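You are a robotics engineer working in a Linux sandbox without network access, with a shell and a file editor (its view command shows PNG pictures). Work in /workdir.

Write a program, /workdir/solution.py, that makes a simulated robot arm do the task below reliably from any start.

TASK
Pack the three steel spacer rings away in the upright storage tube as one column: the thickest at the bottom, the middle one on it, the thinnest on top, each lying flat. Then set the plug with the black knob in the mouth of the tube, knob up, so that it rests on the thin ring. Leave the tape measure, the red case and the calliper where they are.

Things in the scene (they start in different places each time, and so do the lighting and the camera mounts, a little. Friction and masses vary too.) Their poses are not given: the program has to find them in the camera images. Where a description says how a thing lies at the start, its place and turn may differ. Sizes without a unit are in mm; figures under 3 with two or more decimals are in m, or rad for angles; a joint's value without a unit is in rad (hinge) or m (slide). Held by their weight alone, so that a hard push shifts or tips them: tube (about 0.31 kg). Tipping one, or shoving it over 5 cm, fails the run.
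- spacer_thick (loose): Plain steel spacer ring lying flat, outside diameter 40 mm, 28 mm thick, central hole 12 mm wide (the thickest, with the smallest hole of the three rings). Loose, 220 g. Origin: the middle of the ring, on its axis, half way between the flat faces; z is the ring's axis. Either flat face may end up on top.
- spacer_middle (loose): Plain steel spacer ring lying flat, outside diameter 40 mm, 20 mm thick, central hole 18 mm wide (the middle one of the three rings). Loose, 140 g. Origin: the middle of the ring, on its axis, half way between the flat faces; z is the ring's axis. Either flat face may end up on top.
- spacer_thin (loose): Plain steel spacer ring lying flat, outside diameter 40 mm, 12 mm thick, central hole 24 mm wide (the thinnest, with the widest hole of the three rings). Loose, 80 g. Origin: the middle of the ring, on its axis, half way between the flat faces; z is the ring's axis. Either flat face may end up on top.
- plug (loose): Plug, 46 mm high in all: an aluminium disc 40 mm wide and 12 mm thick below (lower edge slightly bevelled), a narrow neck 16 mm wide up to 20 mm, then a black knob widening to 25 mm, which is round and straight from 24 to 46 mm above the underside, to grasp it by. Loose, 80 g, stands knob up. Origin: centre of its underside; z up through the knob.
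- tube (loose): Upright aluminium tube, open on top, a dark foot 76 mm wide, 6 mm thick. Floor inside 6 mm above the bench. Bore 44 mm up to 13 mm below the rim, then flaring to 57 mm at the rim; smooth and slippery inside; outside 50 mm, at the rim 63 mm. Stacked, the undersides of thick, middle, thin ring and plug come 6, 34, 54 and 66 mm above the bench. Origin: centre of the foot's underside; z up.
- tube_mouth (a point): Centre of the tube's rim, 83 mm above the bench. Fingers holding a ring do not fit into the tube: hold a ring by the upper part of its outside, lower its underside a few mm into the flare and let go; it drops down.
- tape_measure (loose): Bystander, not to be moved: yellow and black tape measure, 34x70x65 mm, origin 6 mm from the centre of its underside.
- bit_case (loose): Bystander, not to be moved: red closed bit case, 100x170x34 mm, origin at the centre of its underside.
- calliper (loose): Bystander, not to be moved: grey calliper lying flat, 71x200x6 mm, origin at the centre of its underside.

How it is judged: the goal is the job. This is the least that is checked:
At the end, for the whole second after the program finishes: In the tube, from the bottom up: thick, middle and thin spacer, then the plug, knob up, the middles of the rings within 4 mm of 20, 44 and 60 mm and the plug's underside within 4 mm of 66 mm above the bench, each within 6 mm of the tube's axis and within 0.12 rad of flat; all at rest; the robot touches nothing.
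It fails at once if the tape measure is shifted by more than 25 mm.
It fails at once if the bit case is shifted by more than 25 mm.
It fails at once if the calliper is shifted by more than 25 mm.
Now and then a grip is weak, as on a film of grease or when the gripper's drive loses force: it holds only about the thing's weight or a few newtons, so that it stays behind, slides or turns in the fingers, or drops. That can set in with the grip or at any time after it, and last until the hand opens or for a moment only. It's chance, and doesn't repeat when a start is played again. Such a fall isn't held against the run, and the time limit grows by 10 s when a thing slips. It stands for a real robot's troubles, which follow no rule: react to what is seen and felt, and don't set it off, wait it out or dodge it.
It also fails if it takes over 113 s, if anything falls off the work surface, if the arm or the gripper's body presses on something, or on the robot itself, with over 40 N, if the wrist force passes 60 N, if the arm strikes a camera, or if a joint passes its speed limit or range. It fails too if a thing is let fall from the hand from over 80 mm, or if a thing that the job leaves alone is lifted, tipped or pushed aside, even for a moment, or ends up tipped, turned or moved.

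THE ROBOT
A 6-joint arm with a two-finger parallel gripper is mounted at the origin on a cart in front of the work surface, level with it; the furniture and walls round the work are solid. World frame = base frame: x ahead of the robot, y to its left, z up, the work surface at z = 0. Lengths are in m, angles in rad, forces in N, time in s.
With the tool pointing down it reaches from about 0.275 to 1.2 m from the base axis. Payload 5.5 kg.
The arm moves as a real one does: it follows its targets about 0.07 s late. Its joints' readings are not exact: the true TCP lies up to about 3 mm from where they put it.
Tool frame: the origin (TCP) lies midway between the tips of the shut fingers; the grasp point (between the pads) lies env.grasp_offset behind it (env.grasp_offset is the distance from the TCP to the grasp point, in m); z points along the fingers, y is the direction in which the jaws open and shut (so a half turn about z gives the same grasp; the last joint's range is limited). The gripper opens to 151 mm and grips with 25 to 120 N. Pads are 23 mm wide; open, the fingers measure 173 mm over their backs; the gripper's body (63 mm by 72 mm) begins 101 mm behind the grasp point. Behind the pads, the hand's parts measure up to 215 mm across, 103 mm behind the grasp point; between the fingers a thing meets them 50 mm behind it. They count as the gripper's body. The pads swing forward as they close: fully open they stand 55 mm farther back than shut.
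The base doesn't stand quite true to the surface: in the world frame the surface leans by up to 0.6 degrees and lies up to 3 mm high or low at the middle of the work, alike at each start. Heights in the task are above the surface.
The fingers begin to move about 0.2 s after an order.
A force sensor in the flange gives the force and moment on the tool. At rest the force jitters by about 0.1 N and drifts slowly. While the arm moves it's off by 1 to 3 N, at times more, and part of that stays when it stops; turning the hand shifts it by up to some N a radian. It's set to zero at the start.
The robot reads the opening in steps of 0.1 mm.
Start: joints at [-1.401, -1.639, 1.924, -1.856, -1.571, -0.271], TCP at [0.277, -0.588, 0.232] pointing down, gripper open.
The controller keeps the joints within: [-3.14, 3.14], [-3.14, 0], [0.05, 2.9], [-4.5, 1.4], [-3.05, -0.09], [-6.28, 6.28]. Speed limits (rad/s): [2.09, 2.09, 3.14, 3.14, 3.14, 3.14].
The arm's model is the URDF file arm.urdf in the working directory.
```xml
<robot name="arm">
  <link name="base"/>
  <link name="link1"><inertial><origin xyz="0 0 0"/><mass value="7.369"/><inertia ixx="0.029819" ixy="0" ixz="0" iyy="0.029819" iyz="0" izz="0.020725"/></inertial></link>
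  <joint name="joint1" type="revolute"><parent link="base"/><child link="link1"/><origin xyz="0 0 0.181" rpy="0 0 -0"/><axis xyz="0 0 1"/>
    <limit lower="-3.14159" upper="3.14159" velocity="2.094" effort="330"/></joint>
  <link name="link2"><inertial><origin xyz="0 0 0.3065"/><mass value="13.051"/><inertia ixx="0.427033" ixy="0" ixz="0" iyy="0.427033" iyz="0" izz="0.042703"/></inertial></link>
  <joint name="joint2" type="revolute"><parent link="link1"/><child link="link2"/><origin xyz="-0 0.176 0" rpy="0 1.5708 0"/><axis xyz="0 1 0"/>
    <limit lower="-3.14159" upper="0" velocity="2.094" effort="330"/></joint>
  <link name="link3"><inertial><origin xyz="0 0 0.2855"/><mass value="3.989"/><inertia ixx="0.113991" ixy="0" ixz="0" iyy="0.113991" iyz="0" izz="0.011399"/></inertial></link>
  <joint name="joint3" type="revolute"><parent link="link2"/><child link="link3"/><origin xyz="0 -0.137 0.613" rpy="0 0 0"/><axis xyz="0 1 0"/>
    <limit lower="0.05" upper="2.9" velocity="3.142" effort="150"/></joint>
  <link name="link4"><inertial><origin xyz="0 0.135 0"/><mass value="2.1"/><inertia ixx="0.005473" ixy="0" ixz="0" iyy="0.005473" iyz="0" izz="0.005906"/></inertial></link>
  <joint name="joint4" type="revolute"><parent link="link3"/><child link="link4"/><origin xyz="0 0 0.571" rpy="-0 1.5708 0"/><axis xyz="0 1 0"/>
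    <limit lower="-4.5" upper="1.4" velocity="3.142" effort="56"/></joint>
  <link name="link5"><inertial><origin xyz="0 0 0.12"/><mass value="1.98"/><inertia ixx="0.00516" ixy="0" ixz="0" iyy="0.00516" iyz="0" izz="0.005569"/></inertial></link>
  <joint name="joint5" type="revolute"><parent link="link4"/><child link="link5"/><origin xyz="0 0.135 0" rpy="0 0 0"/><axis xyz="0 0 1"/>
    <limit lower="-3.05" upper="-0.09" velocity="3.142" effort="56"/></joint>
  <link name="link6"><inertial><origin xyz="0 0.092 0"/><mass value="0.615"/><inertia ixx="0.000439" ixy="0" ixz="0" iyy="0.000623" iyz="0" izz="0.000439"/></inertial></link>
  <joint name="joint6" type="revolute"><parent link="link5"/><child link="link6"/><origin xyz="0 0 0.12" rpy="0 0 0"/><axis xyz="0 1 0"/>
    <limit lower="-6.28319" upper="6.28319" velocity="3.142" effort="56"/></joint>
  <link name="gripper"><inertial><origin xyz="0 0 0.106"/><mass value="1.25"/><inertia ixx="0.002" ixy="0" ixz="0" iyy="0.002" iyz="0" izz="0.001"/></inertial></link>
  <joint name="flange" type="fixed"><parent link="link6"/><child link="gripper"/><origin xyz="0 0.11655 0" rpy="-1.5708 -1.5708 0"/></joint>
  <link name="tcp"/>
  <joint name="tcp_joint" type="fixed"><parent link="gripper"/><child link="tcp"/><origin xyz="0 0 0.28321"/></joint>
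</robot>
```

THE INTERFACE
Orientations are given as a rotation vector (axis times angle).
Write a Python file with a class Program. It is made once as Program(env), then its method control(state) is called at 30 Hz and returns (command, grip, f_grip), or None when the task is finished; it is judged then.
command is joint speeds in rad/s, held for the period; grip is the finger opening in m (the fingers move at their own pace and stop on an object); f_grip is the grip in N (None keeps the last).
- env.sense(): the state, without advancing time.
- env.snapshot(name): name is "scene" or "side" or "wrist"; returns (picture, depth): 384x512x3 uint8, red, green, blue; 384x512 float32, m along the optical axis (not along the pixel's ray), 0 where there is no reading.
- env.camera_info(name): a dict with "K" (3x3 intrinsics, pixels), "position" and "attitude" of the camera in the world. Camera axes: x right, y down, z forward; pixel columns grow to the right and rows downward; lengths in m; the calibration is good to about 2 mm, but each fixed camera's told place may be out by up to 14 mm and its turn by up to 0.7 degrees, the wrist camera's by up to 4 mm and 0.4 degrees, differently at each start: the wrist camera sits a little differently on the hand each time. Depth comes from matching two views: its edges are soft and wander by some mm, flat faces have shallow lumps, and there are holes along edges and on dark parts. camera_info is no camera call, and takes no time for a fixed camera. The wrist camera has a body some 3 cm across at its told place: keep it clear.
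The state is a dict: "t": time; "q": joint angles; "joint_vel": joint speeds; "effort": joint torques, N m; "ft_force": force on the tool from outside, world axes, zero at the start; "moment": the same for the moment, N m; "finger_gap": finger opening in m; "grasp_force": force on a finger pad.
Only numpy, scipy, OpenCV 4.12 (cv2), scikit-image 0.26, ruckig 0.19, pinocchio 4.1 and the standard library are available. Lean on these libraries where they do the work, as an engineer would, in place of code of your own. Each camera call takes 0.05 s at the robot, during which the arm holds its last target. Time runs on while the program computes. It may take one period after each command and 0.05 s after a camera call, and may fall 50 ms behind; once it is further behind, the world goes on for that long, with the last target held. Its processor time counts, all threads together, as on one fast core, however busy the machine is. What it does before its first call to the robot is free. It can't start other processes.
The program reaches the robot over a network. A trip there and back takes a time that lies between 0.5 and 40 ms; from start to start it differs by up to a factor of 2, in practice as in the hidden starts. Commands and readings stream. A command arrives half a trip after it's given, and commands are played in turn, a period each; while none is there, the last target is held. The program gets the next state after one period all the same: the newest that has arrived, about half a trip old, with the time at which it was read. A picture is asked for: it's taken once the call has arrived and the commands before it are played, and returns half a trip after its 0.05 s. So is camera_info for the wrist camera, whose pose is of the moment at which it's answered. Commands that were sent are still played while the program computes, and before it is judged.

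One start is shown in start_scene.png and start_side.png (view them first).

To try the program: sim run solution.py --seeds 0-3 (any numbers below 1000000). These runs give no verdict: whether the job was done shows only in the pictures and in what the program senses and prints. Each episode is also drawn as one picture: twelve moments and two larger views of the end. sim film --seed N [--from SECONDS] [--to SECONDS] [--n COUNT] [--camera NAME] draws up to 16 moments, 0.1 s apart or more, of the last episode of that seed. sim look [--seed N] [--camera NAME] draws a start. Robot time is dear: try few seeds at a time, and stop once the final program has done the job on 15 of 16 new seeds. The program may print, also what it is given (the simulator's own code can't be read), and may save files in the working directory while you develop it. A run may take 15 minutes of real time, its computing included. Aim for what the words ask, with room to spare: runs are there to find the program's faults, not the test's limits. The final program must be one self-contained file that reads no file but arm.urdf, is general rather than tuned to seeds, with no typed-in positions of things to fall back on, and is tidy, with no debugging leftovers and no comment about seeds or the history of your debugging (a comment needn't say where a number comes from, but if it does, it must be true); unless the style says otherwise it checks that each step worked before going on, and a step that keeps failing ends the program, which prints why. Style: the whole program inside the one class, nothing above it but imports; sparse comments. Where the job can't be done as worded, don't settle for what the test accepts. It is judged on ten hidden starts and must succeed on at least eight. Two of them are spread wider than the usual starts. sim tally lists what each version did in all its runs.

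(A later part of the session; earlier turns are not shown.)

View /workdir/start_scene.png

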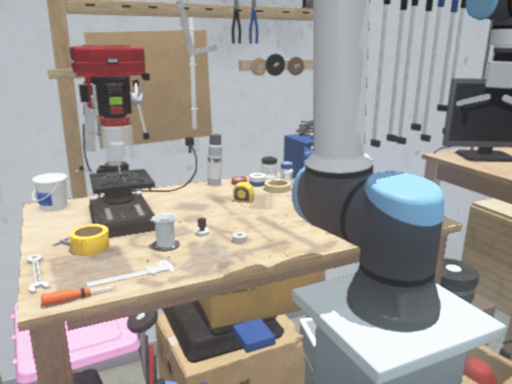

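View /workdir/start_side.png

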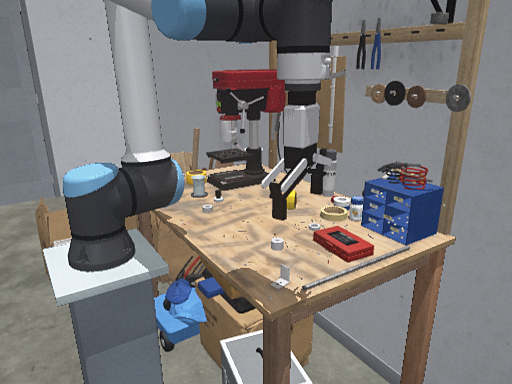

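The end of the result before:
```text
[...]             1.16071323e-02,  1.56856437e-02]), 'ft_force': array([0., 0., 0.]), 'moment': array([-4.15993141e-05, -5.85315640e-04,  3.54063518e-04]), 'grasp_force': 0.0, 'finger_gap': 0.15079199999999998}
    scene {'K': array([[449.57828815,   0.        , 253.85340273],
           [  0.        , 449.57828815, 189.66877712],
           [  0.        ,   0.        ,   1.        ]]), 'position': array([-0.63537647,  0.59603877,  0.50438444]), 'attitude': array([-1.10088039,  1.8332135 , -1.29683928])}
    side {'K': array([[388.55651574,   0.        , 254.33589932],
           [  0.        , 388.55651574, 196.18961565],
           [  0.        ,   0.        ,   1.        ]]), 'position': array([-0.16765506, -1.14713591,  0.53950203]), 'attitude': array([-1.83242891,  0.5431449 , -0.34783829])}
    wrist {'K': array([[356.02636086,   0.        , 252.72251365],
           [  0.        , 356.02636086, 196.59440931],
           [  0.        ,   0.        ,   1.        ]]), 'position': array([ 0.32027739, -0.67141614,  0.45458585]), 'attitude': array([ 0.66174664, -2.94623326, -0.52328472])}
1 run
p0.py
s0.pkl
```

```bash
cd /workdir; cat > dev/util.py <<'E'
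import numpy as np, pickle, cv2, pinocchio as pin
from scipy.spatial.transform import Rotation as Rot
m=pin.buildModelFromUrdf('/workdir/arm.urdf'); dd=m.createData()
def fk(q):
    pin.framesForwardKinematics(m,dd,np.array(q,float)); return dd.oMf[m.getFrameId('tcp')].copy()
def cloud(dep,ci):
    K=ci['K']; v,u=np.mgrid[:384,:512]
    P=np.stack([(u-K[0,2])/K[0,0]*dep,(v-K[1,2])/K[1,1]*dep,dep],-1)
    return P@Rot.from_rotvec(ci['attitude']).as_matrix().T+ci['position']
def topview(items,res=0.002,x0=0.1,x1=1.3,y0=-0.8,y1=0.9,zmax=0.25):
    H=int((x1-x0)/res);W=int((y1-y0)/res)
    img=np.zeros((H,W,3),np.uint8); hz=np.full((H,W),-1.)
    P=[];C=[]
    for (rgb,dep),ci in items:
        p=cloud(dep,ci); k=(dep>0)&(p[...,2]>-0.05)&(p[...,2]<zmax); P.append(p[k]);C.append(rgb[k])
    P=np.vstack(P);C=np.vstack(C); o=np.argsort(P[:,2]);P=P[o];C=C[o]
    i=((x1-P[:,0])/res).astype(int);j=((y1-P[:,1])/res).astype(int);k=(i>=0)&(i<H)&(j>=0)&(j<W)
    img[i[k],j[k]]=C[k][:,::-1];hz[i[k],j[k]]=P[k,2]
    hc=cv2.applyColorMap(np.clip((hz+0.02)/(zmax+.02)*255,0,255).astype(np.uint8),cv2.COLORMAP_TURBO);hc[hz<-0.5]=0
    for a in (img,hc):
        for x in np.arange(0,1.4,.1): cv2.putText(a,'%.1f'%x,(0,int((x1-x)/res)),0,.4,(255,255,255)); cv2.line(a,(0,int((x1-x)/res)),(8,int((x1-x)/res)),(255,255,255))
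        for y in np.arange(-1,1,.1): cv2.putText(a,'%.1f'%y,(int((y1-y)/res),12),0,.4,(255,255,255)); cv2.line(a,(int((y1-y)/res),0),(int((y1-y)/res),18),(255,255,255))
    return img,hc
E
cat > dev/a.py <<'E'
from util import *
d=pickle.load(open('s0.pkl','rb'))
T=fk(d['state']['q']);print(T)
ci=d['wrist'][1]
C=pin.SE3(Rot.from_rotvec(ci['attitude']).as_matrix(),ci['position']);print(T.inverse()*C)
a,b=topview([d['scene'],d['side'],d['wrist']],res=.003,zmax=.7)
a2,b2=topview([d['scene'],d['side'],d['wrist']],res=.003,zmax=.12)
cv2.imwrite('t.png',np.vstack([np.hstack([a,b]),np.hstack([a2,b2])]))
dep=d['wrist'][0][1]
cv2.imwrite('w.png',np.hstack([d['wrist'][0][0][...,::-1],cv2.applyColorMap(np.clip(dep/.7*255,0,255).astype(np.uint8),cv2.COLORMAP_TURBO)]))
print(dep[dep>0].min())
E
cd dev; python3 a.py
```

View /workdir/dev/t.png

View /workdir/dev/w.png

```text
  R =
    0.426665     -0.90441 -7.20807e-06
    -0.90441    -0.426665  4.07403e-06
-6.76003e-06   4.7808e-06           -1
  p =  0.277327 -0.587884  0.232009

  R =
  0.00112845    -0.938818    -0.344411
    0.999999  0.000966405  0.000642171
-0.000270042    -0.344411     0.938819
  p =   0.0938717 -0.00320355   -0.222578

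0.08840111
```

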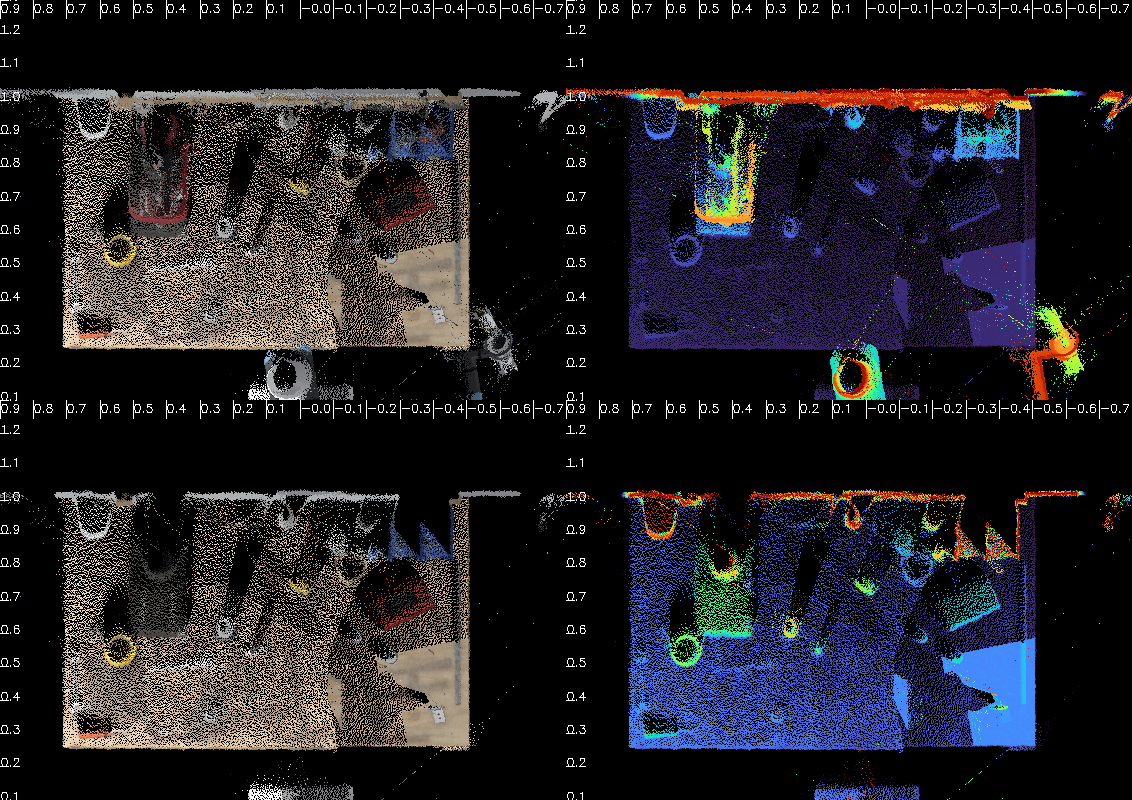

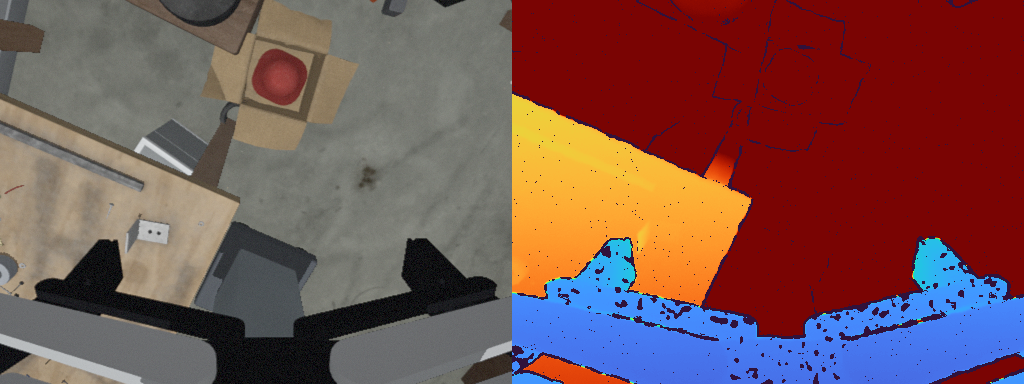

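```bash
cd /workdir; cat > dev/base.txt <<'E'
import numpy as np, pickle, pinocchio as pin, time
from scipy.spatial.transform import Rotation as Rot
class Base:
    DT=1/30
    def __init__(s, env):
        s.env=env; s.m=pin.buildModelFromUrdf('arm.urdf'); s.d=s.m.createData(); s.f=s.m.getFrameId('tcp')
        s.st=env.sense(); s.q=s.st['q'].copy(); s.grip=0.151; s.force=40; s.log=[]; s.tr=[]; s.g=s.run()
    def fk(s,q):
        pin.framesForwardKinematics(s.m,s.d,q); return s.d.oMf[s.f].copy()
    def ik(s,T,q):
        for _ in range(10):
            e=pin.log6(s.fk(q).inverse()*T).vector
            if np.abs(e).max()<1e-6: break
            q=q+np.linalg.solve(pin.computeFrameJacobian(s.m,s.d,q,s.f),e)
        return q
    def pose(s,p,yaw):
        return pin.SE3(Rot.from_euler('xz',[np.pi,yaw]).as_matrix(),np.array(p,float))
    def move(s,T,dur):
        A=s.fk(s.q); w=pin.log3(A.rotation.T@T.rotation); n=int(dur*30)
        for i in range(1,n+1):
            u=i/n;u=u**3*(10-15*u+6*u*u)
            q=s.ik(pin.SE3(A.rotation@pin.exp3(w*u),A.translation+u*(T.translation-A.translation)),s.q)
            v=(q-s.q)*30; s.q=q; yield v
    def wait(s,t):
        for _ in range(int(t*30)): yield np.zeros(6)
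    def snap(s,tag,n='wrist'):
        s.log.append(dict(tag=tag,img=s.env.snapshot(n),ci=s.env.camera_info(n),st=s.env.sense(),qc=s.q.copy()))
    def control(s,st):
        s.st=st; s.tr.append((st,s.q.copy()))
        v=next(s.g,None)
        if v is None:
            pickle.dump((s.log,s.tr),open('dev/log_%d.pkl'%int(time.time()*10),'wb')); return None
        return v,s.grip,s.force
E
(cat dev/base.txt; cat <<'E'
class Program(Base):
    def run(s):
        s.snap('scene','scene'); s.snap('side','side')
        yield from s.move(s.pose([.54,-.25,.28],0),1.6); yield from s.wait(.3); s.snap('s0')
        yield from s.move(s.pose([.52,.12,.28],0),1.3); yield from s.wait(.3); s.snap('s1')
        for tag,p in (('tube',[.6,.225,.125]),('plug',[.535,.145,.12]),('r0',[.35,.27,.09]),('r1',[.58,-.17,.09]),('r2',[.52,-.27,.09])):
            s.grip=.07
            yield from s.move(s.pose([p[0],p[1],.16],0),1.5); yield from s.wait(.3); s.snap(tag+'h')
            yield from s.move(s.pose(p,0),.6); yield from s.wait(.3); s.snap(tag)
        for g in (.04,.025,0):
            s.grip=g; yield from s.wait(1); s.snap('g%g'%g)
        yield from s.move(s.pose(p,np.pi/2),1.4); yield from s.wait(.3); s.snap('y90')
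        yield from s.move(s.pose([.52,-.21,.02],0),1.4); yield from s.wait(.4)
        f0=s.st['ft_force'].copy(); z=.02
        while s.st['ft_force'][2]-f0[2]<4 and z>-.008:
            z-=.01/30; q=s.ik(s.pose([.52,-.21,z],0),s.q); v=(q-s.q)*30; s.q=q; yield v
        yield from s.wait(.3); s.snap('touch')
        yield from s.move(s.pose([.52,-.21,.05],0),.6)
E
) > dev/p1.py; sim run dev/p1.py --seeds 0; ls dev
```

```text
seed 0: ran (29.18 s)
  peaks (forces smoothed over 0.04 s; joint_speed as a share of its limit): {'wrist_N': 33.45, 'joint_speed': 0.7}
seed 0 drawn, picture: /workdir/pics/film_2_0.png
1 run
a.py
base.txt
log_17992180068.pkl
p0.py
p1.py
s0.pkl
t.png
util.py
w.png
```

```bash
cd /workdir/dev; mv log_*.pkl e0.pkl; cat > b.py <<'E'
from util import *
L,tr=pickle.load(open('e0.pkl','rb'))
ims=[]
for e in L[2:]:
    T=fk(e['st']['q']);ci=e['ci'];C=T.inverse()*pin.SE3(Rot.from_rotvec(ci['attitude']).as_matrix(),ci['position'])
    print(e['tag'],round(e['st']['t'],2),(C.translation*1e3).round(2),np.degrees(pin.log3(C.rotation)).round(3),((T.translation-fk(e['qc']).translation)*1e3).round(2),e['st']['finger_gap'],e['st']['ft_force'].round(1))
    rgb,dep=e['img'];p=cloud(dep,ci)
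    h=cv2.applyColorMap(np.clip((p[...,2]+.01)/.11*255,0,255).astype(np.uint8),cv2.COLORMAP_TURBO);h[dep==0]=0
    ims.append(np.hstack([rgb[...,::-1],h]))
cv2.imwrite('a.png',np.vstack(ims[:2]))
cv2.imwrite('b.png',np.vstack([np.hstack(ims[i:i+2]) for i in (2,4,6)]))
cv2.imwrite('c.png',np.vstack([np.hstack(ims[i:i+2]) for i in (8,11,13,15)]))
for st,q in tr[-45:-15]: print(round(st['t'],2),(fk(st['q']).translation*1e3).round(2),(fk(q).translation[2]*1e3).round(2),st['ft_force'].round(1))
print([(round(st['t'],2),round(st['finger_gap']*1e3,1)) for st,q in tr[105:150]])
E
python3 b.py
```

View /workdir/dev/a.png

View /workdir/dev/b.png

View /workdir/dev/c.png

```text
s0 2.11 [  93.87   -3.2  -222.58] [-15.827 -15.784  88.927] [ 0.  0. -0.] 0.15079199999999998 [-6.5 -2.4 -0.7]
s1 3.8 [  93.87   -3.2  -222.58] [-15.826 -15.785  88.926] [0. 0. 0.] 0.15079199999999998 [-7.  -2.5 -0.3]
tubeh 5.68 [  93.87   -3.2  -222.58] [-15.826 -15.785  88.927] [ 0.  0. -0.] 0.07003999999999999 [-6.5 -2.6  0.1]
tube 6.67 [  93.87   -3.2  -222.58] [-15.826 -15.785  88.927] [ 0.  0. -0.] 0.07003999999999999 [-6.5 -2.3  0. ]
plugh 8.55 [  93.87   -3.2  -222.58] [-15.826 -15.785  88.927] [ 0. -0.  0.] 0.07003999999999999 [-6.4 -2.  -0.1]
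plug 9.53 [  93.87   -3.2  -222.58] [-15.826 -15.785  88.927] [ 0.  0. -0.] 0.07003999999999999 [-6.2 -2.5  0.2]
r0h 11.43 [  93.87   -3.2  -222.58] [-15.826 -15.785  88.927] [0. 0. 0.] 0.07003999999999999 [-6.2 -2.7 -0.7]
r0 12.41 [  93.87   -3.2  -222.58] [-15.826 -15.785  88.926] [ 0. -0. -0.] 0.07003999999999999 [-6.8 -2.2 -0.1]
r1h 14.29 [  93.87   -3.2  -222.58] [-15.827 -15.785  88.927] [ 0. -0. -0.] 0.07003999999999999 [-7.2 -1.6 -0.2]
r1 15.28 [  93.87   -3.21 -222.58] [-15.827 -15.785  88.926] [ 0. -0. -0.] 0.07003999999999999 [-6.6 -2.5  0.1]
r2h 17.16 [  93.87   -3.2  -222.57] [-15.827 -15.785  88.927] [ 0. -0.  0.] 0.07003999999999999 [-6.4 -2.2 -0.6]
r2 18.15 [  93.87   -3.2  -222.58] [-15.827 -15.785  88.927] [ 0. -0. -0.] 0.07003999999999999 [-6.2 -2.1  0.3]
g0.04 19.23 [  93.87   -3.2  -222.58] [-15.827 -15.784  88.927] [ 0. -0.  0.] 0.039964 [-6.3 -1.8  0.5]
g0.025 20.32 [  93.87   -3.2  -222.57] [-15.827 -15.785  88.927] [ 0. -0.  0.] 0.025029 [-6.3 -2.1  0.5]
g0 21.4 [  93.87   -3.2  -222.58] [-15.827 -15.785  88.927] [ 0. -0.  0.] -0.0 [-6.2 -1.8  0.3]
y90 23.18 [  93.87   -3.2  -222.58] [-15.827 -15.785  88.926] [ 0. -0.  0.] 0.0 [ -5.1 -10.8   0.2]
touch 27.27 [  93.87   -3.21 -222.58] [-15.827 -15.784  88.926] [ 0.08 -0.2   0.65] 0.0 [-19.    5.1  28.1]
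26.32 [ 520.   -210.      7.47] 6.67 [-6.7 -2.7  0. ]
26.35 [ 520.   -210.      7.14] 6.33 [-6.5 -2.7  0.1]
26.38 [ 520.  -210.     6.8] 6.0 [-7.  -3.  -0.1]
26.42 [ 520.   -210.      6.47] 5.67 [-6.7 -2.9  0.1]
26.45 [ 520.   -210.      6.14] 5.33 [-6.7 -2.8  0.1]
26.48 [ 520.  -210.     5.8] 5.0 [-6.7 -2.7  0.3]
26.52 [ 520.   -210.      5.47] 4.67 [-6.9 -2.4  0.2]
26.55 [ 520.   -210.      5.14] 4.33 [-6.7 -2.8 -0.1]
26.58 [ 520.  -210.     4.8] 4.0 [-7.  -2.7  0.2]
26.62 [ 520.   -210.      4.47] 3.67 [-6.9 -2.7 -0.1]
26.65 [ 520.   -210.      4.14] 3.33 [-6.7 -2.7 -0. ]
26.68 [ 520.  -210.     3.8] 3.0 [-7.  -2.4  0. ]
26.72 [ 520.   -210.      3.47] 2.67 [-6.7 -2.7 -0.1]
26.75 [ 520.   -210.      3.14] 2.33 [-6.6 -2.9 -0.1]
26.78 [ 520.  -210.     2.8] 2.0 [-6.5 -3.1  0. ]
26.82 [ 520.   -210.      2.47] 1.67 [-6.6 -2.9  0.2]
26.85 [ 520.   -210.      2.14] 1.33 [-7.1 -2.8  0. ]
26.88 [ 520.  -210.     1.8] 1.0 [-7.7 -2.5  4.8]
26.92 [ 520.05 -210.15    1.65] 1.0 [-17.    3.1  25.7]
26.95 [ 520.08 -210.21    1.61] 1.0 [-20.6   5.9  33.1]
26.98 [ 520.08 -210.21    1.63] 1.0 [-20.5   5.8  31.7]
27.02 [ 520.09 -210.21    1.64] 1.0 [-19.6   5.4  30.2]
27.05 [ 520.08 -210.2     1.65] 1.0 [-19.6   5.2  29. ]
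27.08 [ 520.09 -210.2     1.65] 1.0 [-19.3   4.9  28.4]
27.12 [ 520.08 -210.2     1.65] 1.0 [-19.1   5.1  27.9]
27.15 [ 520.08 -210.2     1.65] 1.0 [-19.    4.9  28.1]
27.18 [ 520.08 -210.19    1.65] 1.0 [-19.    4.9  27.9]
27.3 [ 520.09 -210.2     1.65] 1.08 [-18.9   4.9  27.9]
27.33 [ 520.08 -210.19    1.66] 1.57 [-18.6   4.8  26.6]
27.37 [ 520.07 -210.17    1.73] 2.74 [-14.6   2.4  17.3]
[(3.71, 150.8), (3.83, 150.8), (3.87, 150.8), (3.9, 150.8), (3.93, 150.8), (3.97, 150.8), (4.0, 150.8), (4.03, 149.6), (4.07, 146.4), (4.1, 142.8), (4.13, 138.7), (4.17, 134.3), (4.2, 129.5), (4.23, 124.3), (4.27, 118.8), (4.3, 112.8), (4.33, 106.5), (4.37, 100.0), (4.4, 93.1), (4.43, 86.2), (4.47, 80.5), (4.5, 75.2), (4.53, 70.8), (4.57, 70.0), (4.6, 70.0), (4.63, 70.0), (4.67, 70.0), (4.7, 70.0), (4.73, 70.0), (4.77, 70.0), (4.8, 70.0), (4.83, 70.0), (4.87, 70.0), (4.9, 70.0), (4.93, 70.0), (4.97, 70.0), (5.0, 70.0), (5.03, 70.0), (5.07, 70.0), (5.1, 70.0), (5.13, 70.0), (5.17, 70.0), (5.2, 70.0), (5.23, 70.0), (5.27, 70.0)]
```

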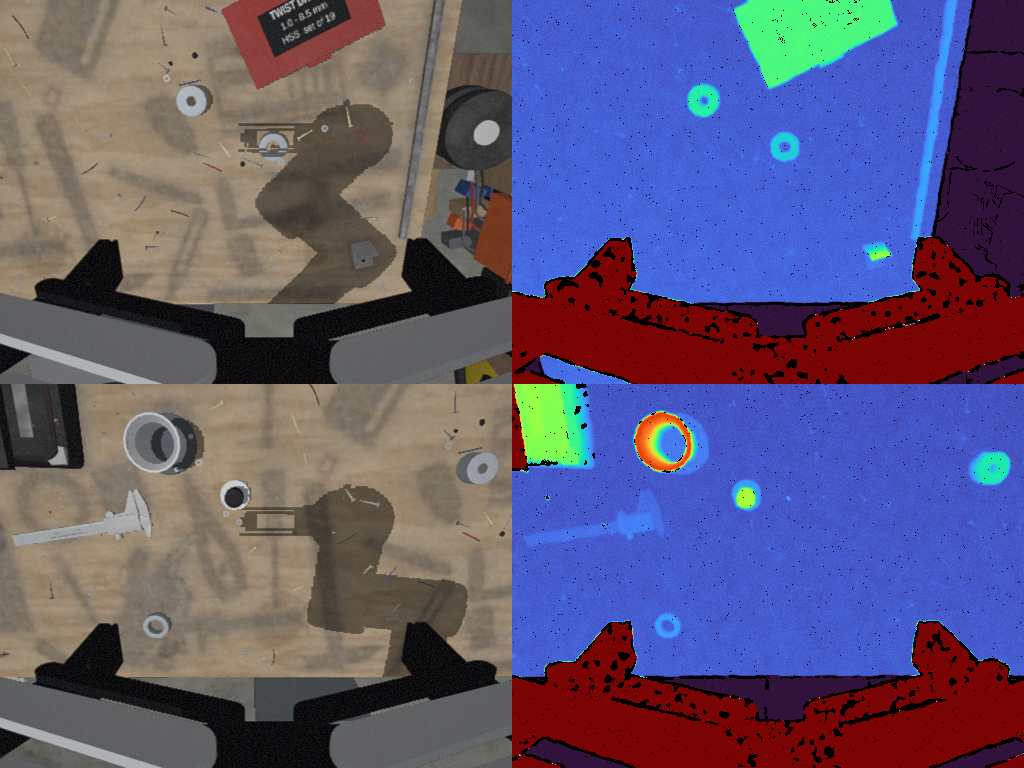

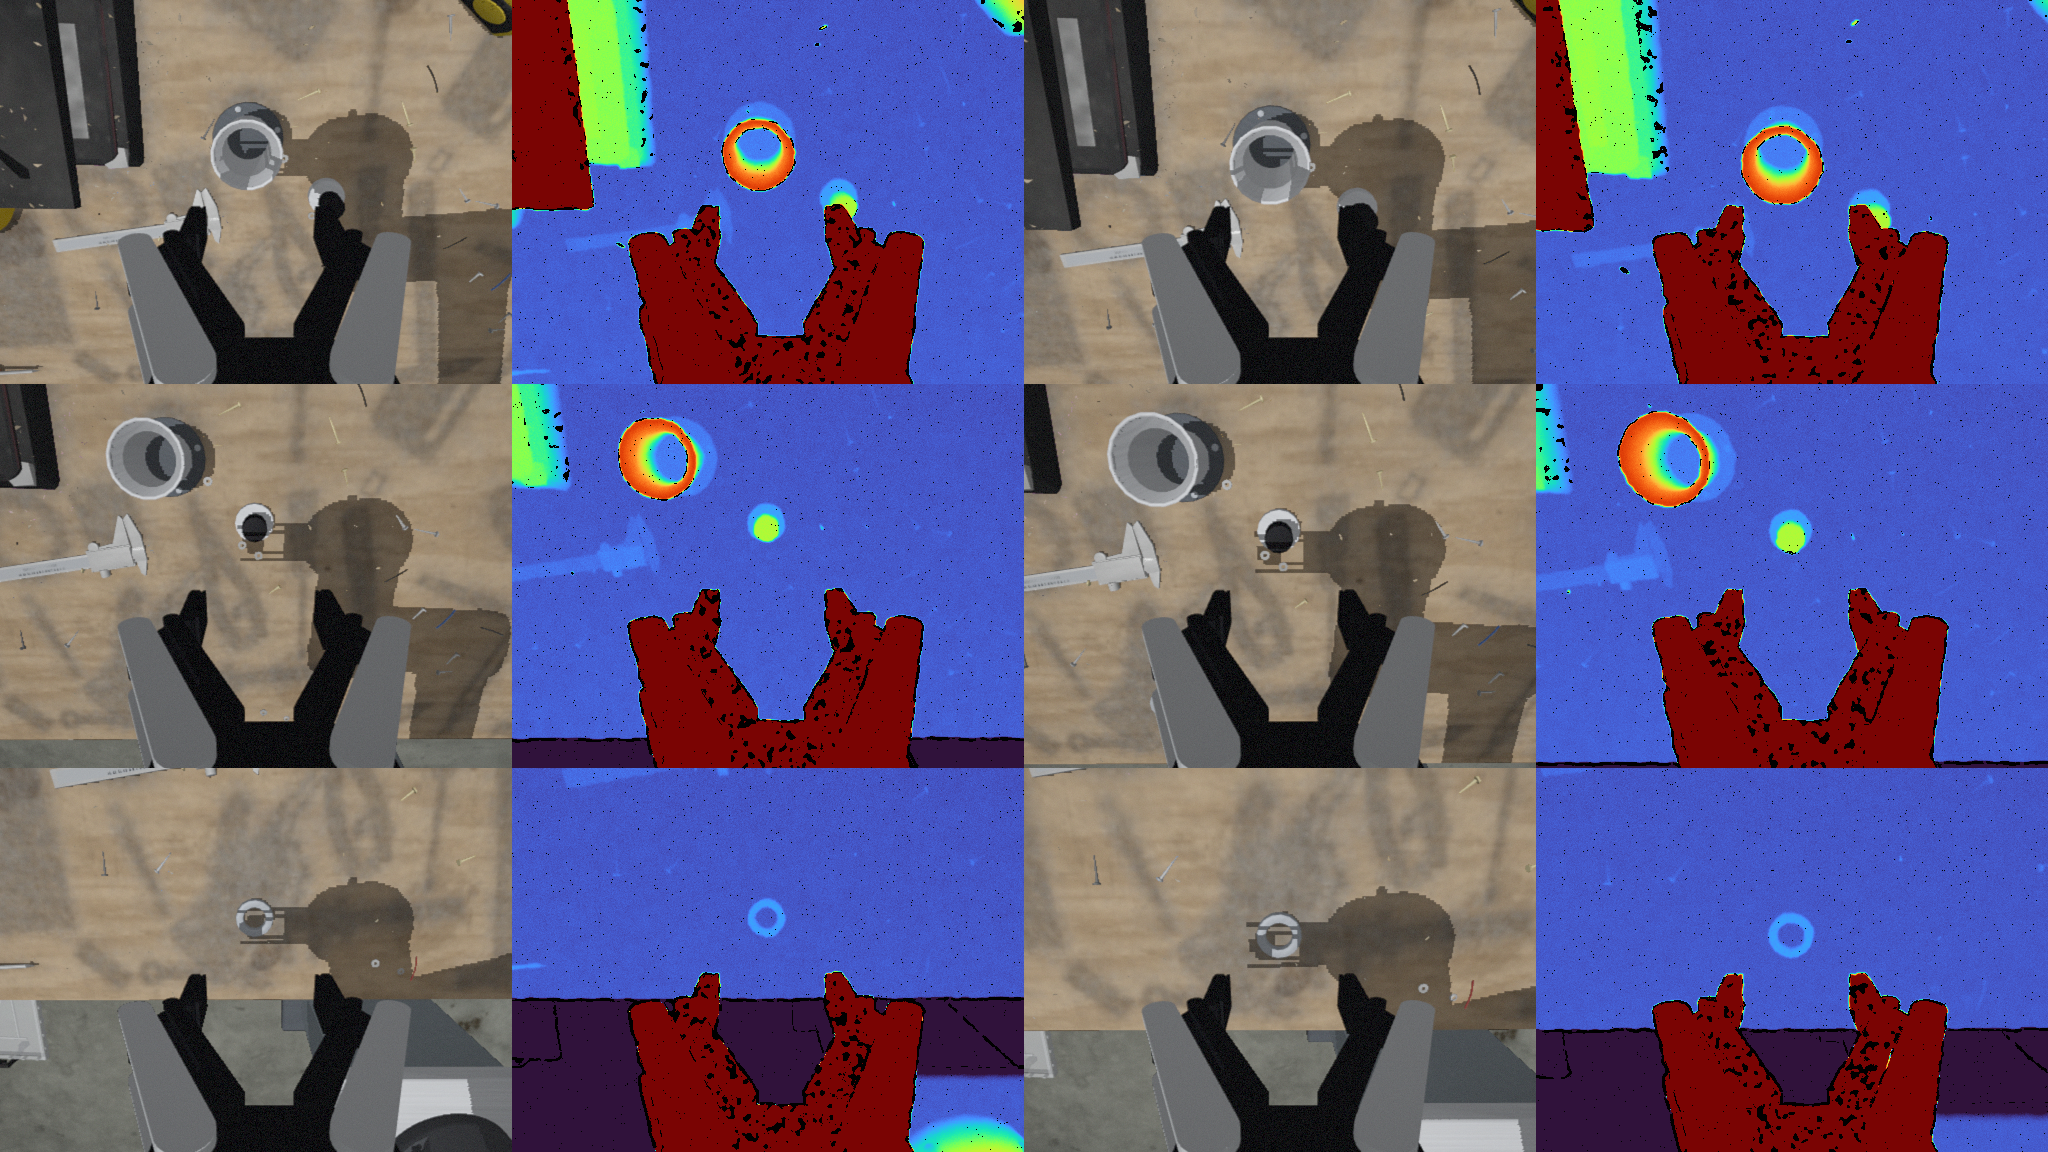

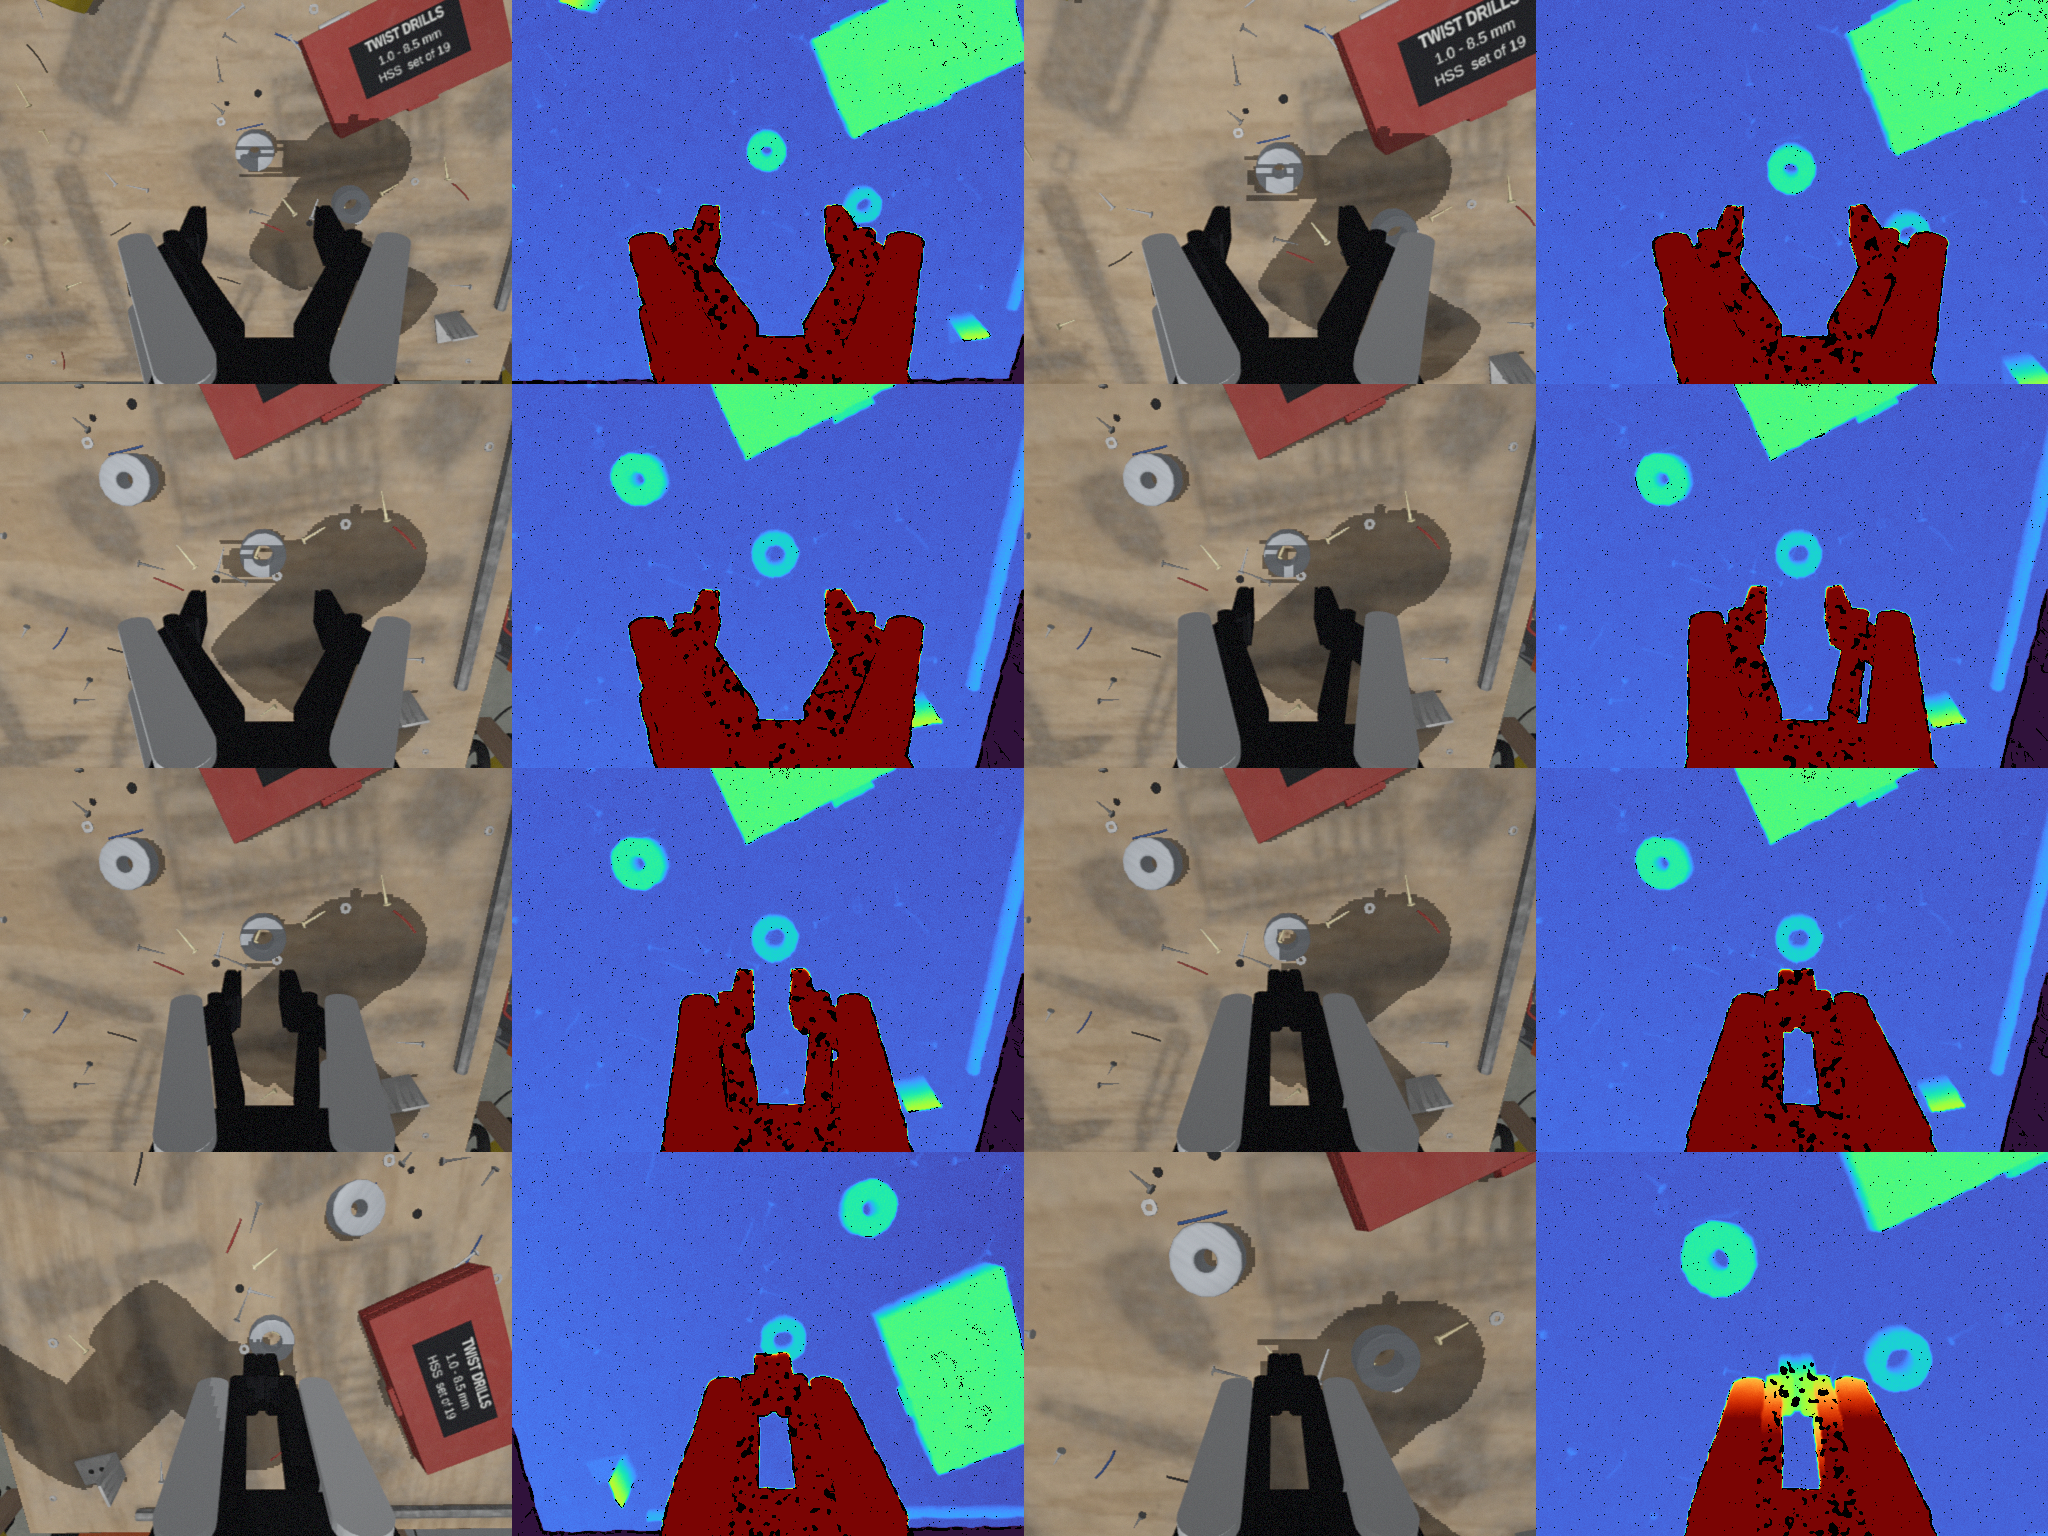

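```bash
cd /workdir/dev; cat > c.py <<'E'
from util import *
from scipy.optimize import minimize
from scipy.ndimage import map_coordinates
L,tr=pickle.load(open('e0.pkl','rb'))
K={'thick':(.028,.006,.02),'mid':(.02,.009,.02),'thin':(.012,.012,.02),'tube':(.083,.0285,.0315),'plug':(.046,0,.0125)}
tiles=[]
for e in L[2:]:
    rgb,dep=e['img'];ci=e['ci'];p=cloud(dep,ci)
    q=p[::4,::4][dep[::4,::4]>0];pl=np.zeros(3);A=np.c_[q[:,:2]-fk(e['qc']).translation[:2],np.ones(len(q))]
    for tol in (.012,.005,.0025,.0015):
        k=abs(q[:,2]-A@pl)<tol;pl=np.linalg.lstsq(A[k],q[k,2],rcond=None)[0]
    c0=fk(e['qc']).translation
    print(e['tag'],'plane',(pl*1e3).round(2),'sd',((q[k,2]-A[k]@pl).std()*1e3).round(2))
    h=p[...,2]-(p[...,:2]-c0[:2])@pl[:2]-pl[2];h[dep==0]=np.nan
    R=Rot.from_rotvec(ci['attitude']).as_matrix()
    def proj(xy,top):
        P=np.concatenate([xy,((xy-c0[:2])@pl[:2]+pl[2]+top)[...,None]],-1);u=(P-ci['position'])@R@ci['K'].T
        return (u[...,:2]/u[...,2:]).astype(np.float32)
    for n,(top,ri,ro) in K.items():
        g=np.stack(np.mgrid[.2:.8:.001,-.5:.5:.001],-1);uv=proj(g,top)
        H=cv2.remap(h.astype(np.float32),uv,None,cv2.INTER_NEAREST,borderValue=np.nan)
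        M=(abs(H-top)<(.004 if n!='tube' else .006)).astype(np.float32)
        r=np.hypot(*np.mgrid[-40:41,-40:41])*.001
        if n=='tube': ri2=.025
        else: ri2=ri
        a=((r>=ri2+.001*(ri>0))&(r<ro-.001))*1.;b=((r>ro+.003)&(r<ro+.007)|(r<ri2-.003))*1.
        S=cv2.filter2D(M,-1,a/a.sum()-b/b.sum());i=np.unravel_index(S.argmax(),S.shape)
        if S.max()<.55: print('      ',n,'no %.2f'%S.max());continue
        c=g[i];w=(np.linalg.norm(g-c,axis=-1)<ro+.004)&(M>0);cd=g[w].mean(0)
        ang=np.linspace(0,2*np.pi,90,endpoint=False);d=np.c_[np.cos(ang),np.sin(ang)]
        f=rgb.astype(np.float32)
        def sc(x,dz=0):
            s=0
            for rr in (ri,ro):
                if rr==0: continue
                uv=proj(np.stack([c+x*1e-3+d*(rr-.0006),c+x*1e-3+d*(rr+.0006)]),top+dz)
                v=np.stack([map_coordinates(f[...,j],[uv[...,1],uv[...,0]],order=1) for j in range(3)],-1)
                s+=np.sqrt(np.linalg.norm(v[0]-v[1],axis=-1)).mean()
            return -s
        o=minimize(sc,[0,0],method='Nelder-Mead',options=dict(initial_simplex=[[-.5,-.5],[.7,0],[0,.7]],xatol=.02))
        cr=c+o.x*1e-3
        print('      ',n,'%.2f'%S.max(),'depth',(cd*1e3).round(1),'rgb',(cr*1e3).round(1),'h %.1f'%(np.median(H[w])*1e3),round(-o.fun,1))
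        gg=np.stack(np.mgrid[-.04:.04:.0004,-.04:.04:.0004],-1)+cr
        t=cv2.remap(rgb,proj(gg,top),None,cv2.INTER_LINEAR)[...,::-1].copy()
        for rr in (ri,ro):
            for k in d[::4]: t[tuple((100+k*rr/.0004).round().astype(int))]=(0,0,255)
        tiles.append(t)
while len(tiles)%8: tiles.append(tiles[0]*0)
cv2.imwrite('a.png',np.vstack([np.hstack(tiles[i:i+8]) for i in range(0,len(tiles),8)]))
# hand shape
for e in L[2:]:
  if e['tag'] in('s0','r2','g0.04','g0'):
    rgb,dep=e['img'];T=fk(e['qc']);p=(cloud(dep,e['ci'])[dep>0]-T.translation)@T.rotation
    print(e['tag'])
    for z in np.arange(0,-.14,-.01):
        k=p[(p[:,2]<z)&(p[:,2]>z-.01)]
        if len(k)>20: print('  %.0f'%(z*1e3),np.percentile(k[:,0]*1e3,[2,98]).round(),np.percentile(k[:,1]*1e3,[1,99]).round())
E
python3 c.py | grep -v 'no 0.[012]'
```

View /workdir/dev/a.png

```text
s0 plane [-5.2   1.62  2.01] sd 0.73
       thick 0.95 depth [ 592.4 -167.2] rgb [ 591.6 -167.4] h 27.7 15.0
       mid 0.93 depth [ 530.5 -274. ] rgb [ 529.3 -274.5] h 19.5 11.0
s1 plane [-4.07  0.79  0.91] sd 0.74
       thick 0.98 depth [ 592.8 -166.9] rgb [ 592.5 -168.8] h 27.4 13.4
       thin 0.97 depth [359.9 272.3] rgb [359.2 272.3] h 11.0 13.0
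       tube 0.75 depth [623.2 238.5] rgb [621.1 234.5] h 80.5 15.9
       plug 0.90 depth [557.7 147.6] rgb [558.1 146.9] h 45.5 10.6
tubeh plane [-3.52  0.7   1.03] sd 0.67
       thin 0.56 depth [565.9 149.5] rgb [557.5 146.2] h 11.7 8.0
       tube 0.83 depth [618.4 234.1] rgb [621.7 233.5] h 80.6 15.0
       plug no 0.50
tube plane [-3.45  0.76  1.1 ] sd 0.67
       thin no 0.40
       tube 0.83 depth [618.9 233.4] rgb [621.8 233.4] h 80.8 14.3
       plug no 0.48
plugh plane [-4.09  0.86  1.03] sd 0.68
       thick no 0.30
       thin 0.65 depth [563.5 147.2] rgb [557.1 146.6] h 12.0 14.5
       tube 0.83 depth [621.5 236.6] rgb [621.5 233.9] h 80.7 16.8
       plug 0.96 depth [558.7 146.6] rgb [559.1 146.7] h 46.0 9.3
plug plane [-3.92  0.87  1.1 ] sd 0.66
       thin 0.62 depth [564.1 147. ] rgb [557.  146.5] h 11.9 14.4
       tube 0.87 depth [621.7 237.7] rgb [621.6 233.7] h 80.9 16.9
       plug 0.97 depth [558.8 146.7] rgb [558.8 146.7] h 45.8 8.8
r0h plane [-3.32  0.9   0.82] sd 0.68
       thin 0.97 depth [360.7 271.9] rgb [360.1 271.5] h 11.5 13.4
r0 plane [-3.64  0.88  0.91] sd 0.65
       thin 0.98 depth [361.2 271.5] rgb [360.2 271.2] h 11.5 15.1
r1h plane [-4.97  1.29  1.89] sd 0.69
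       thick 0.98 depth [ 593.5 -168.2] rgb [ 592.1 -168.5] h 27.8 12.8
       mid 0.94 depth [ 531.3 -274.4] rgb [ 530.2 -275.2] h 19.7 8.3
r1 plane [-4.91  1.22  2.  ] sd 0.65
       thick 0.98 depth [ 593.1 -168.9] rgb [ 592.2 -168.9] h 27.9 14.5
       mid no 0.40
       thin no 0.33
r2h plane [-5.2   1.56  2.26] sd 0.68
       thick 0.96 depth [ 592.4 -168.7] rgb [ 592.1 -168. ] h 27.7 16.9
       mid 0.97 depth [ 530.1 -274.9] rgb [ 529.5 -275.3] h 19.6 12.7
r2 plane [-5.29  1.72  2.35] sd 0.65
       thick 0.98 depth [ 592.6 -169.4] rgb [ 592.2 -168.4] h 27.8 17.4
       mid 0.98 depth [ 531.1 -275.1] rgb [ 529.7 -275.5] h 19.7 13.1
g0.04 plane [-5.41  1.63  2.34] sd 0.65
       thick 0.97 depth [ 592.6 -169.6] rgb [ 592.2 -168.4] h 27.8 17.2
       mid 0.98 depth [ 530.9 -275. ] rgb [ 529.3 -274.7] h 19.7 11.9
g0.025 plane [-5.48  1.59  2.33] sd 0.66
       thick 0.98 depth [ 592.5 -169.4] rgb [ 592.2 -168.4] h 27.8 17.2
       mid 0.98 depth [ 530.8 -275. ] rgb [ 530.1 -275.4] h 19.7 11.1
       thin no 0.30
g0 plane [-5.3   1.61  2.34] sd 0.65
       thick 0.98 depth [ 592.6 -169.6] rgb [ 592.2 -168.4] h 27.8 17.1
       mid 0.98 depth [ 530.8 -275.2] rgb [ 529.6 -275.4] h 19.8 11.8
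y90 plane [-10.81  -4.     2.37] sd 0.65
       thick 0.99 depth [ 594.3 -169.3] rgb [ 595.6 -169. ] h 27.9 16.1
       mid 0.83 depth [ 533.5 -272.2] rgb [ 532.9 -276.6] h 19.7 11.3
touch plane [-5.01  1.78  2.16] sd 0.61
       thick 0.99 depth [ 592.8 -169.2] rgb [ 592.6 -168.9] h 27.9 16.9
       mid 0.98 depth [ 531.3 -274.9] rgb [ 530.2 -275.7] h 19.8 7.8
s0
  -10 [-130.  -12.] [-174.  179.]
  -20 [-80.  -4.] [-117.  114.]
  -30 [-81.  -2.] [-111.  155.]
  -40 [-91.   5.] [-151.  152.]
  -50 [-51.  10.] [-104.  133.]
  -60 [-15.  11.] [-93.  99.]
  -70 [-19.  11.] [-96. 102.]
  -80 [-26.  11.] [-108.  106.]
  -90 [-26.  12.] [-110.  103.]
  -100 [-11.  12.] [-94.  94.]
  -110 [-20.  16.] [-99.  95.]
  -120 [-7. 20.] [-92.  83.]
  -130 [13. 20.] [-80.  75.]
  -140 [14. 20.] [-65.  67.]
r2
  0 [-97.   8.] [-72. 108.]
  -10 [-30.  11.] [-59.  69.]
  -20 [-18.  11.] [-54.  64.]
  -30 [-18.  11.] [-69.  65.]
  -40 [-12.  11.] [-56.  63.]
  -50 [-38.  12.] [-74.  79.]
  -60 [-18.  18.] [-69.  69.]
  -70 [-20.  19.] [-65.  68.]
  -80 [-20.  19.] [-61.  65.]
  -90 [-20.  19.] [-57.  60.]
  -100 [-19.  20.] [-52.  56.]
  -110 [-20.  20.] [-47.  51.]
  -120 [ 6. 20.] [-42.  46.]
  -130 [12. 20.] [-38.  42.]
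  -140 [14. 20.] [-32.  36.]
g0.04
  0 [-113.   11.] [-32. 112.]
  -10 [-38.  11.] [-42.  42.]
  -20 [-39.  11.] [-66.  77.]
  -30 [-20.  11.] [-40.  64.]
  -40 [-11.  11.] [-48.  60.]
  -50 [-22.  14.] [-56.  63.]
  -60 [-11.  19.] [-50.  54.]
  -70 [-12.  20.] [-49.  54.]
  -80 [-12.  20.] [-46.  51.]
  -90 [-12.  19.] [-45.  48.]
  -100 [-11.  20.] [-41.  46.]
  -110 [-1. 20.] [-39.  43.]
  -120 [ 5. 20.] [-36.  41.]
  -130 [12. 20.] [-33.  38.]
  -140 [14. 20.] [-30.  35.]
g0
  0 [-74.  11.] [-49.  71.]
  -10 [-35.  11.] [-21.  45.]
  -20 [-30.  11.] [-36.  52.]
  -30 [-19.  11.] [-20.  28.]
  -40 [-16.  12.] [-25.  28.]
  -50 [-16.  17.] [-33.  40.]
  -60 [-13.  19.] [-32.  35.]
  -70 [-17.  20.] [-31.  35.]
  -80 [-12.  20.] [-30.  35.]
  -90 [-12.  20.] [-30.  35.]
  -100 [-10.  20.] [-30.  34.]
  -110 [-0. 20.] [-31.  35.]
  -120 [ 6. 20.] [-30.  35.]
  -130 [12. 20.] [-30.  34.]
  -140 [14. 20.] [-29.  34.]
```

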